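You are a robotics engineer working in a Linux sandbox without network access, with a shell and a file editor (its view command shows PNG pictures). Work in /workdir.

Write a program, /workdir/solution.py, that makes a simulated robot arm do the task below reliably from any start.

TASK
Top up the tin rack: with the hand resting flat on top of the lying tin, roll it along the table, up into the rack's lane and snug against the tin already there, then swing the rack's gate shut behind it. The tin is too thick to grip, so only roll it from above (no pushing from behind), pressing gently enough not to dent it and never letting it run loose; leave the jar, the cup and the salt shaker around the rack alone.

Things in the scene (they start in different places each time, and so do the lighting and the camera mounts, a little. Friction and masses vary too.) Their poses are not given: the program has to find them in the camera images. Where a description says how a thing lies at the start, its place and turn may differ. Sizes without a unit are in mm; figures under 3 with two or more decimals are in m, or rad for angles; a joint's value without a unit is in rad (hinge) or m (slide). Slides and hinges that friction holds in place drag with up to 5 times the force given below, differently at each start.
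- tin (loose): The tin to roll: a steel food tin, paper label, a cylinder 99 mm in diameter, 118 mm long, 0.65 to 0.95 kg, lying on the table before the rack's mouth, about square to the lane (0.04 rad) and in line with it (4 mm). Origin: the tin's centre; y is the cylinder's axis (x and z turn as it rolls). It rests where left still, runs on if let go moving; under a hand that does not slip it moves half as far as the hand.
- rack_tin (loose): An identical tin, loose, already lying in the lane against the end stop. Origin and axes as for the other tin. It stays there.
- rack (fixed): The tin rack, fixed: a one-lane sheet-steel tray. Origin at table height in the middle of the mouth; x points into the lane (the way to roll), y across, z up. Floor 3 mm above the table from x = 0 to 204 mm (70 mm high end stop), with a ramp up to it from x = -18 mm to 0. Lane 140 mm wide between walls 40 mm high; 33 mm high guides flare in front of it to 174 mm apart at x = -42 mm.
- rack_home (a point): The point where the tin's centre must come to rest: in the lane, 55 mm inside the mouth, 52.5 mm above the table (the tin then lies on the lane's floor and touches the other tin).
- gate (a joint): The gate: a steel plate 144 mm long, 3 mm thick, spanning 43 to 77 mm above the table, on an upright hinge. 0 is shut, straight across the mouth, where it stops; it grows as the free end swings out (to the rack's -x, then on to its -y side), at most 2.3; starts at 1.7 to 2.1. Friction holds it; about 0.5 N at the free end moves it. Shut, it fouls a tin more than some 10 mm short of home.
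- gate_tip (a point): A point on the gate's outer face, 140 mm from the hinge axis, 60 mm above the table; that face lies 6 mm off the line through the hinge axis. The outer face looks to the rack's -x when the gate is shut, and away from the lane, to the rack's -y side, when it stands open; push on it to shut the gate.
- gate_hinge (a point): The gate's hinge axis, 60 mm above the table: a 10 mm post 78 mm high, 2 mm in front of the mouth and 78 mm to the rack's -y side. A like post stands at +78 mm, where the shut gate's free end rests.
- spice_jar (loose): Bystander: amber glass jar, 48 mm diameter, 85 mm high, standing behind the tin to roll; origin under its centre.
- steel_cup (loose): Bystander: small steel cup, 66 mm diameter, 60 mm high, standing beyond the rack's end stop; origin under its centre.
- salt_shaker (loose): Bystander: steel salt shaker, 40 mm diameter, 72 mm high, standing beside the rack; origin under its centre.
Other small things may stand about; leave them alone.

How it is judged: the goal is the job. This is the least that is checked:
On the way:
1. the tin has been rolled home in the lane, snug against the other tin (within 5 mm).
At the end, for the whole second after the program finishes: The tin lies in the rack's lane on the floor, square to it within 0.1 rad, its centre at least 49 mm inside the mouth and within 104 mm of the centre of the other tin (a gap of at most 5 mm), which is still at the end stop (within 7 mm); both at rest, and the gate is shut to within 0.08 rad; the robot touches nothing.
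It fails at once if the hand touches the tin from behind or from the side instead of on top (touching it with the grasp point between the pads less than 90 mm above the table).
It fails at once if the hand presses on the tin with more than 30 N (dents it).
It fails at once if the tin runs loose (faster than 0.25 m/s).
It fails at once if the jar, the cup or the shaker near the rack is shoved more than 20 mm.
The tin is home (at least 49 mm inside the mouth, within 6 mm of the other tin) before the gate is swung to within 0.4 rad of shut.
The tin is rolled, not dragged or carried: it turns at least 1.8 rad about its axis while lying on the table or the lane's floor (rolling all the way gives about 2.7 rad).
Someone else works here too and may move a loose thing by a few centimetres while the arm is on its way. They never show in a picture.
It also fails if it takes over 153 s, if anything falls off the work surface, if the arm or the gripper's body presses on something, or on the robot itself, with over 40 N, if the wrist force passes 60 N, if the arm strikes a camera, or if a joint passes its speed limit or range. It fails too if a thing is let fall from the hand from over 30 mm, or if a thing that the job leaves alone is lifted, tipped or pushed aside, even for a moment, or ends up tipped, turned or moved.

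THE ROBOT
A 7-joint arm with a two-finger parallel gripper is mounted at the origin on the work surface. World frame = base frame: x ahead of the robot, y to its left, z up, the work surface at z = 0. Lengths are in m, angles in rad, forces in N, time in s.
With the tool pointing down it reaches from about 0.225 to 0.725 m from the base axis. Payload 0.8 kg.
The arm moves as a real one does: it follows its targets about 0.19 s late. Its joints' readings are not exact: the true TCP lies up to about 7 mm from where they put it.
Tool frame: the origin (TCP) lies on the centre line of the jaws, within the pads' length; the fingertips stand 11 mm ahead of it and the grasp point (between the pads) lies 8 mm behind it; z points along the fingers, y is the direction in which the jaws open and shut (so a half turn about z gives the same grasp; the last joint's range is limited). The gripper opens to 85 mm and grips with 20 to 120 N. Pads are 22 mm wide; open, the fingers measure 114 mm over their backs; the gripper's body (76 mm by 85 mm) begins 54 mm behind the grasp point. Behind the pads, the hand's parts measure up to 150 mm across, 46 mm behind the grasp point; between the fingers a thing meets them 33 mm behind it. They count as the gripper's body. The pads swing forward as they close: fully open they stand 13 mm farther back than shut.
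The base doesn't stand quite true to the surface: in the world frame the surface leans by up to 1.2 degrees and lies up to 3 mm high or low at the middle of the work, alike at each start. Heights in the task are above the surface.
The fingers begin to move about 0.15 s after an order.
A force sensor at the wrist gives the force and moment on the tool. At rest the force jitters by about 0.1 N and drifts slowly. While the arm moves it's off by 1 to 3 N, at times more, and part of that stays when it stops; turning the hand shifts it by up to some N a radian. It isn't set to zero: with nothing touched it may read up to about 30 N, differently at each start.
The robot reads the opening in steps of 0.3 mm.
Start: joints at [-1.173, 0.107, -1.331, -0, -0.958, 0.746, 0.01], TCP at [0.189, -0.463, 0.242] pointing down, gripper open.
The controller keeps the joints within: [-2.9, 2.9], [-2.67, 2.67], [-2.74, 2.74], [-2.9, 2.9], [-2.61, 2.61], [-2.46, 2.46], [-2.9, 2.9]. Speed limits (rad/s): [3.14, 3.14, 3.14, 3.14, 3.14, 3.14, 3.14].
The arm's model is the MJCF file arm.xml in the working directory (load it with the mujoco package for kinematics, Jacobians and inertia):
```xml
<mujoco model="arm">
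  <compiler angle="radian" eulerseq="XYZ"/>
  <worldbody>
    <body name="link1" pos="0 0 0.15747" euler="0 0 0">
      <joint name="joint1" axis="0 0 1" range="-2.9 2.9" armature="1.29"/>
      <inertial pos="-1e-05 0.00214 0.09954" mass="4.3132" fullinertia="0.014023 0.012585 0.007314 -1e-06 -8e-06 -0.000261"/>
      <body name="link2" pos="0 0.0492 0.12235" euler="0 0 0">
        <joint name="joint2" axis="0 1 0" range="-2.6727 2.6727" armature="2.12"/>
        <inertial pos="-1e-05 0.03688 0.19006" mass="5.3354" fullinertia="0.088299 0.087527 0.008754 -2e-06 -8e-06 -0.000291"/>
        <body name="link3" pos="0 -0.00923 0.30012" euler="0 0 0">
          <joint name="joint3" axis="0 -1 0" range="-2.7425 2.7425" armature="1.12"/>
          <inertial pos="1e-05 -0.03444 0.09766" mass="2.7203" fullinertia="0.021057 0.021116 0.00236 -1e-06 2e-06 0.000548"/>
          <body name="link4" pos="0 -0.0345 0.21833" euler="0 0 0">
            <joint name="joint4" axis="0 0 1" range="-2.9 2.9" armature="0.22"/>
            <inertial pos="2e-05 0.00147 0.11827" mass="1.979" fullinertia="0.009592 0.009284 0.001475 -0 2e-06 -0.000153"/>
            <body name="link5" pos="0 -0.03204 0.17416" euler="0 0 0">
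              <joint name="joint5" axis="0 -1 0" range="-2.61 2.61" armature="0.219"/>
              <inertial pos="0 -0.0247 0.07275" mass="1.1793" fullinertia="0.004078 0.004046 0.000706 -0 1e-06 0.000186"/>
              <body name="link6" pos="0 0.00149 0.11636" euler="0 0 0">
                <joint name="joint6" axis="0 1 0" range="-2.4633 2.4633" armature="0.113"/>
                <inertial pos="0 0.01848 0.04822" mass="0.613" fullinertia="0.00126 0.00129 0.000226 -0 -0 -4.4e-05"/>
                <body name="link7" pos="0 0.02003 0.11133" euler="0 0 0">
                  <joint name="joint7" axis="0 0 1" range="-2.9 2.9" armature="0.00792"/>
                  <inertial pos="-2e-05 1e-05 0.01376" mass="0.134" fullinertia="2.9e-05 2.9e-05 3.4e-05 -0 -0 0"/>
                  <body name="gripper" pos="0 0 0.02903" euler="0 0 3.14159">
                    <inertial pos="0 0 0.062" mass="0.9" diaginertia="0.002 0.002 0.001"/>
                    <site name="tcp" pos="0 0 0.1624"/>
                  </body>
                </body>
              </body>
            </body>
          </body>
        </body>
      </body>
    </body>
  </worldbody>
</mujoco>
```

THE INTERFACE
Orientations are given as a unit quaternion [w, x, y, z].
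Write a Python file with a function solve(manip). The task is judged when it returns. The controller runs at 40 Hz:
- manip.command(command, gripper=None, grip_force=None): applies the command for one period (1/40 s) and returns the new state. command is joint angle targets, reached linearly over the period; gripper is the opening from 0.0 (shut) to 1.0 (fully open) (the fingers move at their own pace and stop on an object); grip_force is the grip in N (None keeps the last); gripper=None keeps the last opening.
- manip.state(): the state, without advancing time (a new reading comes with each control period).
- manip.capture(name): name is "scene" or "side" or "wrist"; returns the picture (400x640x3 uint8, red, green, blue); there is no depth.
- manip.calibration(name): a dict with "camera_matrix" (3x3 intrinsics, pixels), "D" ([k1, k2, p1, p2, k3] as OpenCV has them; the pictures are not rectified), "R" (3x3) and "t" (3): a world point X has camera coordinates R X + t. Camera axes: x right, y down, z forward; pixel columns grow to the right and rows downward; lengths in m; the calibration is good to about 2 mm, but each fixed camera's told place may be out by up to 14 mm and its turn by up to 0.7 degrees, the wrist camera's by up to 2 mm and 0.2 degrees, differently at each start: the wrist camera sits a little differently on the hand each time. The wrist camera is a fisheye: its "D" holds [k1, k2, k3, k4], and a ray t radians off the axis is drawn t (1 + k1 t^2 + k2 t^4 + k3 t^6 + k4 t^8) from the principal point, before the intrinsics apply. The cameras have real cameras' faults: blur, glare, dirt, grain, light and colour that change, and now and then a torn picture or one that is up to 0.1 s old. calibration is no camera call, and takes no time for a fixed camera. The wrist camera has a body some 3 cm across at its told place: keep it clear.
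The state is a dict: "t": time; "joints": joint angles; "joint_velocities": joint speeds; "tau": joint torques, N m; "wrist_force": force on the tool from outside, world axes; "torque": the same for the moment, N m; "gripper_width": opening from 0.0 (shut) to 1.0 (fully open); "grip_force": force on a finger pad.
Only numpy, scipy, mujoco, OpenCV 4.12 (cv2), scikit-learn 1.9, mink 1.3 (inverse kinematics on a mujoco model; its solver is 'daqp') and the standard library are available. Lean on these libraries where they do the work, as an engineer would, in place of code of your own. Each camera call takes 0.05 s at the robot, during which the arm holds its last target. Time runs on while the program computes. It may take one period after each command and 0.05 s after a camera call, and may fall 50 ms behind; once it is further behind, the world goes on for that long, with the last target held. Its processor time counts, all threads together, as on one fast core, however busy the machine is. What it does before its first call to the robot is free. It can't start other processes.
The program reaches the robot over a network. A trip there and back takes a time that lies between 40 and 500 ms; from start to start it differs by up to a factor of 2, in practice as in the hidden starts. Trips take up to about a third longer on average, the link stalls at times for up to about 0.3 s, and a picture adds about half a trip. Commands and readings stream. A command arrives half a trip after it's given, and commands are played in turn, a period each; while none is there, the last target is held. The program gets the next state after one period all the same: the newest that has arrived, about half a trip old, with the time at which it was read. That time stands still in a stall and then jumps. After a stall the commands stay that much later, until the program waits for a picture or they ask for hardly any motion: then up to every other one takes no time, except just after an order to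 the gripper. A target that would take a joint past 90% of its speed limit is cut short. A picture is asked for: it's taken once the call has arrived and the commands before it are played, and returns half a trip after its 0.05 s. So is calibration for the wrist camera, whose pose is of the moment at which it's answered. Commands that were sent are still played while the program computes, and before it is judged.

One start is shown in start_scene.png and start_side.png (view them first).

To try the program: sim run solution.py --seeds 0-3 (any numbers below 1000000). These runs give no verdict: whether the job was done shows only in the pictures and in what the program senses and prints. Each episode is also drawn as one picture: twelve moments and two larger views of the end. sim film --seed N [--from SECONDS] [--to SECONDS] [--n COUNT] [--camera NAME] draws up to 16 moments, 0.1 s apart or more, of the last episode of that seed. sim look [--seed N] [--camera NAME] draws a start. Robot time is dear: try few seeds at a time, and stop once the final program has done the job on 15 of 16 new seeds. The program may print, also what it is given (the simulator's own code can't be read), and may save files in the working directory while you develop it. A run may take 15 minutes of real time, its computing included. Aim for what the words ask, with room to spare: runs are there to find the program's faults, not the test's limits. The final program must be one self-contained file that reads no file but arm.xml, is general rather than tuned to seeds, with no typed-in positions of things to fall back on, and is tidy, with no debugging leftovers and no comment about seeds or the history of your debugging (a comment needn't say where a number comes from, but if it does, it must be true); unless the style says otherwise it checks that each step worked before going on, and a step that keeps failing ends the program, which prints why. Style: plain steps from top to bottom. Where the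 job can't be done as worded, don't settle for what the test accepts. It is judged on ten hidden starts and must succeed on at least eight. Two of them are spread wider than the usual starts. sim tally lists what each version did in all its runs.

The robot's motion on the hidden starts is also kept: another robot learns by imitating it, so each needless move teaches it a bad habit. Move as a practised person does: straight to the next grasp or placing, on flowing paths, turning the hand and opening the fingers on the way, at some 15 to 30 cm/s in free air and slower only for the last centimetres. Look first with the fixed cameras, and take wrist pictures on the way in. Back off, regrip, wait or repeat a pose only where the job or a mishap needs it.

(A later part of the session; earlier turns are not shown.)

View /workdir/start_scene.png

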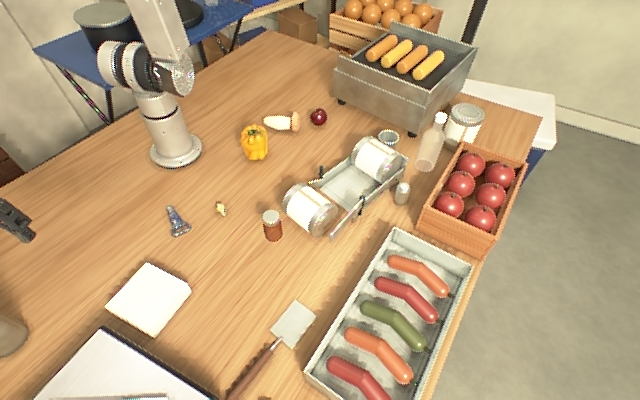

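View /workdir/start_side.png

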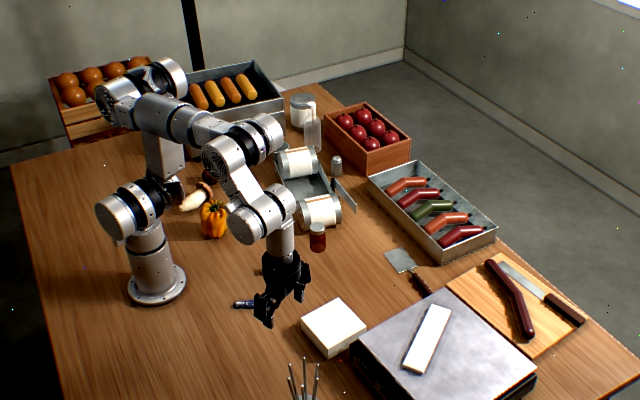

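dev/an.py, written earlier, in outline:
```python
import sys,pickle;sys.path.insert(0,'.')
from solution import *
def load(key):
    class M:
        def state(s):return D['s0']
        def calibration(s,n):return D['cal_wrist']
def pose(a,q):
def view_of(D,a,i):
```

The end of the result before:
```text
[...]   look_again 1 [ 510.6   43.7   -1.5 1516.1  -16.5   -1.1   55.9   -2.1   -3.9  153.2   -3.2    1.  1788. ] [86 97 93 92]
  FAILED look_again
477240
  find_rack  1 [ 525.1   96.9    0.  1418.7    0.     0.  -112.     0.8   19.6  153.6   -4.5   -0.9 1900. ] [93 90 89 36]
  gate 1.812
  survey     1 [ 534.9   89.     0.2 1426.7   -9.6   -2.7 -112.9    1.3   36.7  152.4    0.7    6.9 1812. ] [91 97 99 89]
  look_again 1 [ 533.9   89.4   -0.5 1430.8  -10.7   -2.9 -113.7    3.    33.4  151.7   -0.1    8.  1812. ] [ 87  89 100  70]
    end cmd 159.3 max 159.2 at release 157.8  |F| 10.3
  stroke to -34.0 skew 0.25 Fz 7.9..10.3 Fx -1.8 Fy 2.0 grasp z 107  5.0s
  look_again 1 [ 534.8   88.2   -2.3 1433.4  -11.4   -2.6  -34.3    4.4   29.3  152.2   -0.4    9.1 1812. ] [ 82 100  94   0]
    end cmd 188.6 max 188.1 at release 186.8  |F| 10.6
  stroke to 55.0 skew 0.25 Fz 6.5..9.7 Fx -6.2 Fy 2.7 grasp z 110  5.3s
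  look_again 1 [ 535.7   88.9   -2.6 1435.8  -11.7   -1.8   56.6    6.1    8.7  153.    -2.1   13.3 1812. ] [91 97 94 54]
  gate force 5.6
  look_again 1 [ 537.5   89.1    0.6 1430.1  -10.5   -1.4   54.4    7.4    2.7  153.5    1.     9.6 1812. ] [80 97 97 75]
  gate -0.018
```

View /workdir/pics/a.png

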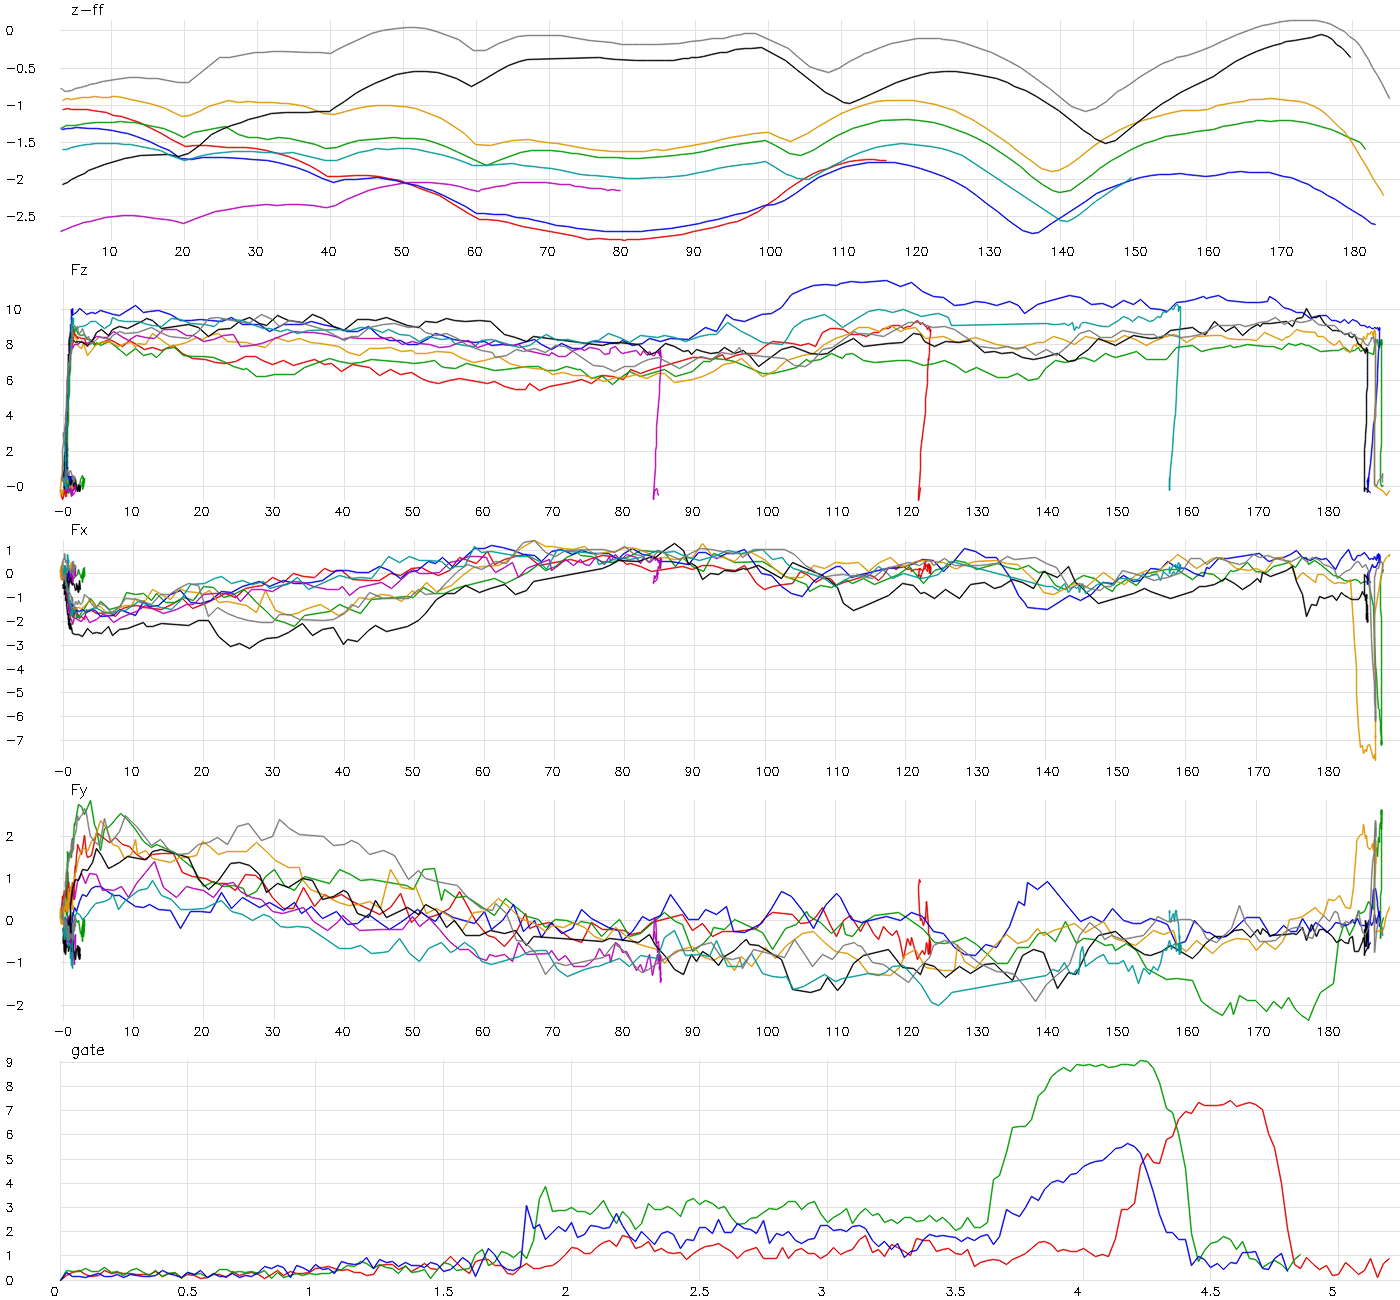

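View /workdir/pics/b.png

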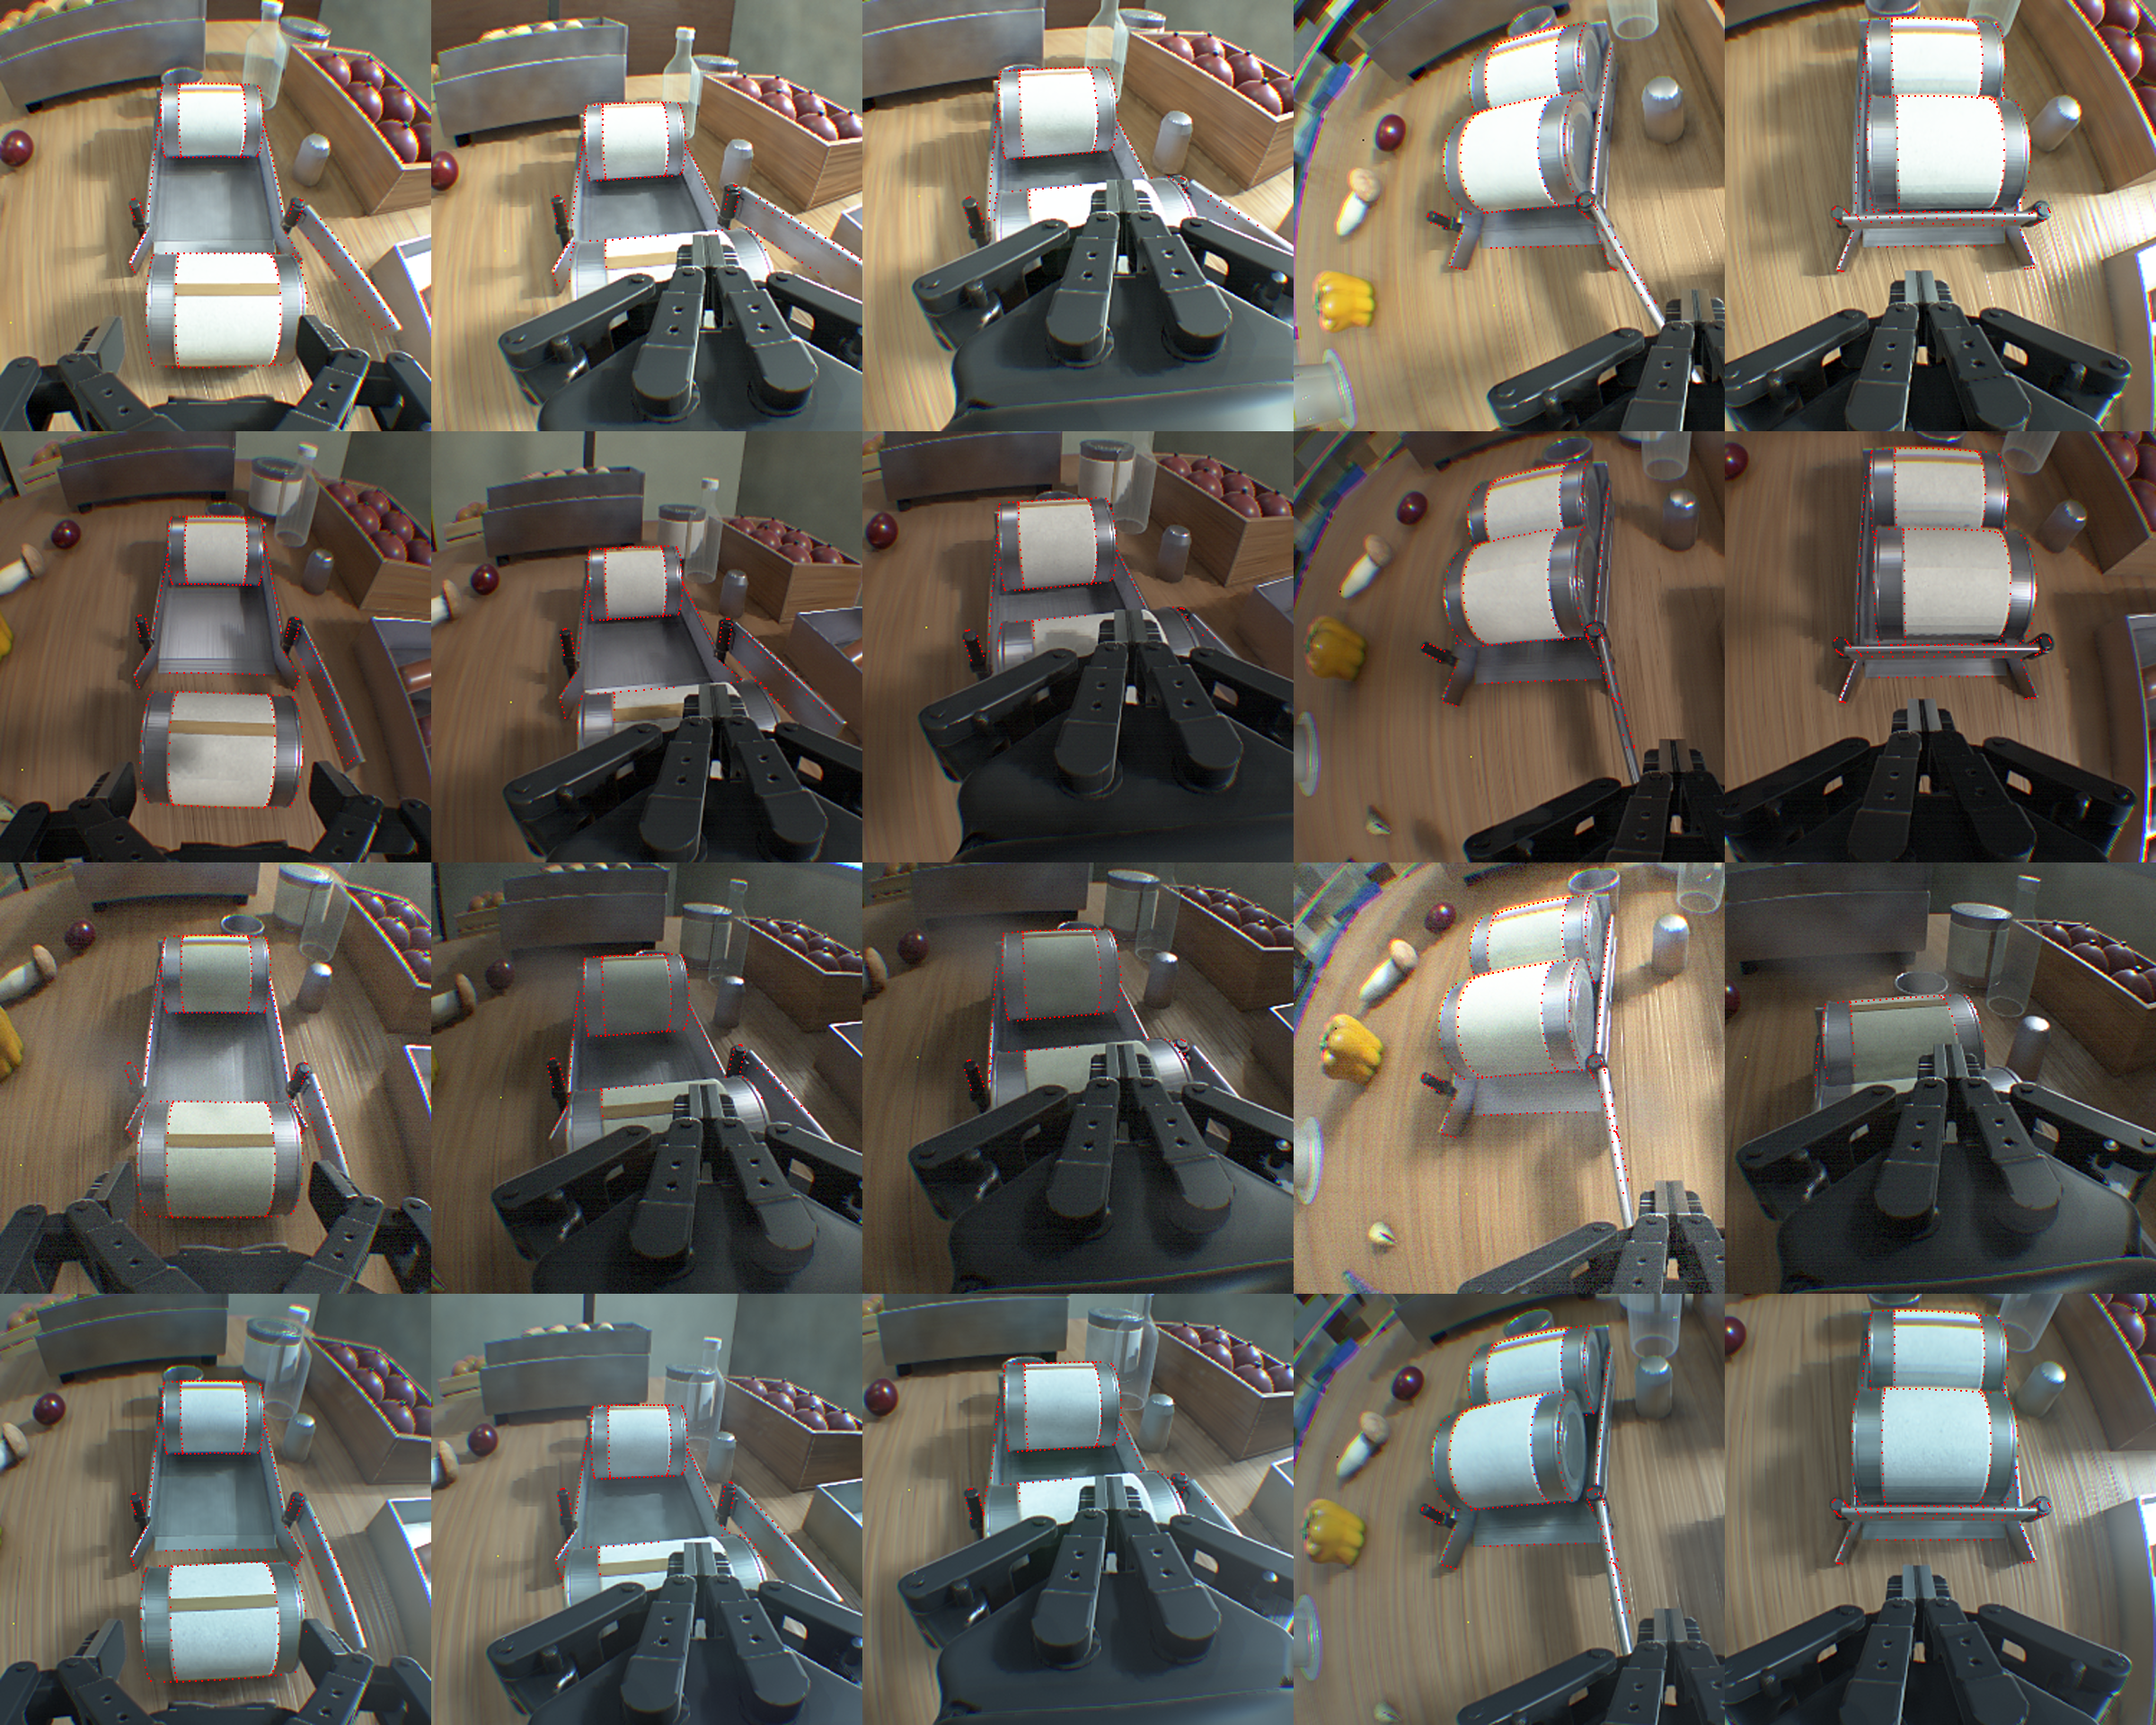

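```bash
cd /workdir; cat > dev/a9.py <<'E'
import sys;sys.path.insert(0,'dev')
from an import *
for key in ('477083','475473'):
    D,a=load(key)
    name,i,j,p,p2,args,L=[e for e in D['ev'] if e[0]=='roll'][1]
    K=Stroke(*args);f0=np.mean([s['wrist_force'] for q,s in D['log'][i-4:i]],0);t0=np.mean([s['torque'] for q,s in D['log'][i-4:i]],0);print(key)
    for q,s in D['log'][j-3:j+42:3]:
        o,r=pose(a,s['joints']);F=(s['wrist_force']-f0)@K.tin_axes;T=(s['torque']-t0)@K.tin_axes;oc=frames(args[0])['other'][0]
        d=(o+r@TIP-oc)@K.tin_axes
        print('  ',(o+r@TIP-K.origin)@K.tin_axes*1e3,F,'lever %.0f'%(-1e3*T[1]/np.hypot(F[0],F[2])),'tip gap to other tin %.1f'%((np.hypot(d[0],d[2])-TIN_RADIUS)*1e3))
# top views
ims=[]
import glob
for f in sorted(glob.glob('data/run_*')):
    D,a=load(f[9:-4]);v,im=view_of(D,a,0);L=D['ev'][0][6];o,ax=frames(L)['rack']
    g=np.mgrid[.25:-.45:-.002,.3:-.2:-.002].transpose(1,2,0);P=o+np.dstack([g,np.full(g.shape[:2],.085)])@ax.T
    t=sample(im,v.project(P))[:,:,::-1].copy()
    for x in np.arange(-.4,.25,.1):cv2.line(t,(0,int((.25-x)/.002)),(250,int((.25-x)/.002)),(0,255,0),1)
    for y in (-.1,0,.1,.2):cv2.line(t,(int((.3-y)/.002),0),(int((.3-y)/.002),350),(0,255,0),1)
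    ims.append(t)
cv2.imwrite('pics/b.png',cv2.resize(np.hstack(ims),None,fx=1.3,fy=1.3))
d=pickle.load(open('data/start_474192.pkl','rb'))
def ray(c,px):
    r=c['R'].T@np.r_[cv2.undistortPoints(np.array([[px]],float),c['camera_matrix'],c['D']).ravel(),1];return -c['R'].T@c['t'],unit(r)
cv2.imwrite('pics/a.png',cv2.resize(np.hstack([d['scene'],d['side']])[:,:,::-1],None,fx=1.5,fy=1.5))
E
python dev/a9.py
```

View /workdir/pics/b.png

View /workdir/pics/a.png

```text
477083
   [175.7  -1.    0.2] [-0.3  0.1  8.9] lever 136 tip gap to other tin 2.9
   [178.7  -0.7  -0.2] [-0.   0.2  8.5] lever 136 tip gap to other tin 1.0
   [181.2  -0.6  -0.7] [-0.4  0.5  8. ] lever 134 tip gap to other tin -0.7
   [183.4  -0.7  -1.1] [-0.3  0.3  7.6] lever 127 tip gap to other tin -2.1
   [184.2  -0.9  -1.3] [-3.9  1.7  7.9] lever 114 tip gap to other tin -2.7
   [184.9  -1.4  -1.4] [-7.3  2.1  7.8] lever 117 tip gap to other tin -3.0
   [185.6  -1.9  -1.1] [-7.4  1.9  8.3] lever 116 tip gap to other tin -3.0
   [186.2  -2.3  -0.8] [-7.2  1.7  8.6] lever 119 tip gap to other tin -3.0
   [186.6  -2.6  -0.6] [-7.6  1.8  8.6] lever 118 tip gap to other tin -3.0
   [186.8  -2.7  -0.5] [-7.6  1.9  8.8] lever 119 tip gap to other tin -3.0
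   [187.   -2.8  -0.4] [-7.8  1.8  8.6] lever 119 tip gap to other tin -3.0
   [187.   -2.8  -0.4] [-7.5  1.8  8.5] lever 118 tip gap to other tin -3.0
   [187.   -2.8  -0.4] [-7.3  1.7  8.2] lever 116 tip gap to other tin -2.9
   [187.   -2.9  -0.3] [-6.9  1.7  7.4] lever 118 tip gap to other tin -2.9
   [187.   -2.9  -0.3] [-6.5  1.6  7.1] lever 115 tip gap to other tin -2.9
475473
   [170.2  -1.1   1.4] [-0.2 -0.2  9.2] lever 123 tip gap to other tin 6.4
   [172.   -1.1   1.3] [-0.1 -0.4  9.2] lever 126 tip gap to other tin 5.3
   [175.8  -1.1   1.3] [-0.3 -0.3  9.5] lever 123 tip gap to other tin 3.1
   [177.9  -1.5   1. ] [-1.3 -0.1  9.6] lever 121 tip gap to other tin 1.9
   [179.7  -1.6   0.8] [-1.  -0.2  9.2] lever 121 tip gap to other tin 0.7
   [182.1  -1.6   0.3] [-0.8 -0.5  8.8] lever 120 tip gap to other tin -0.8
   [183.3  -1.6   0.1] [-1.1 -0.4  8.4] lever 117 tip gap to other tin -1.5
   [184.7  -1.7  -0.3] [-1.1 -0.7  8. ] lever 115 tip gap to other tin -2.3
   [185.3  -1.7  -0.4] [-0.9 -0.4  7.8] lever 114 tip gap to other tin -2.8
   [185.8  -1.7  -0.5] [-1.6 -0.4  7.9] lever 107 tip gap to other tin -3.0
   [185.8  -1.7  -0.6] [-1.8 -0.2  7.7] lever 108 tip gap to other tin -3.1
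   [185.9  -1.8  -0.6] [-2.  -0.2  7.3] lever 106 tip gap to other tin -3.1
   [185.8  -1.8  -0.7] [-1.7 -0.4  6.3] lever 115 tip gap to other tin -3.2
   [185.8  -1.9  -0.8] [-0.9 -0.6  4.5] lever 131 tip gap to other tin -3.2
   [185.6  -1.8  -0.9] [-1.1  0.   2.9] lever 140 tip gap to other tin -3.3
```

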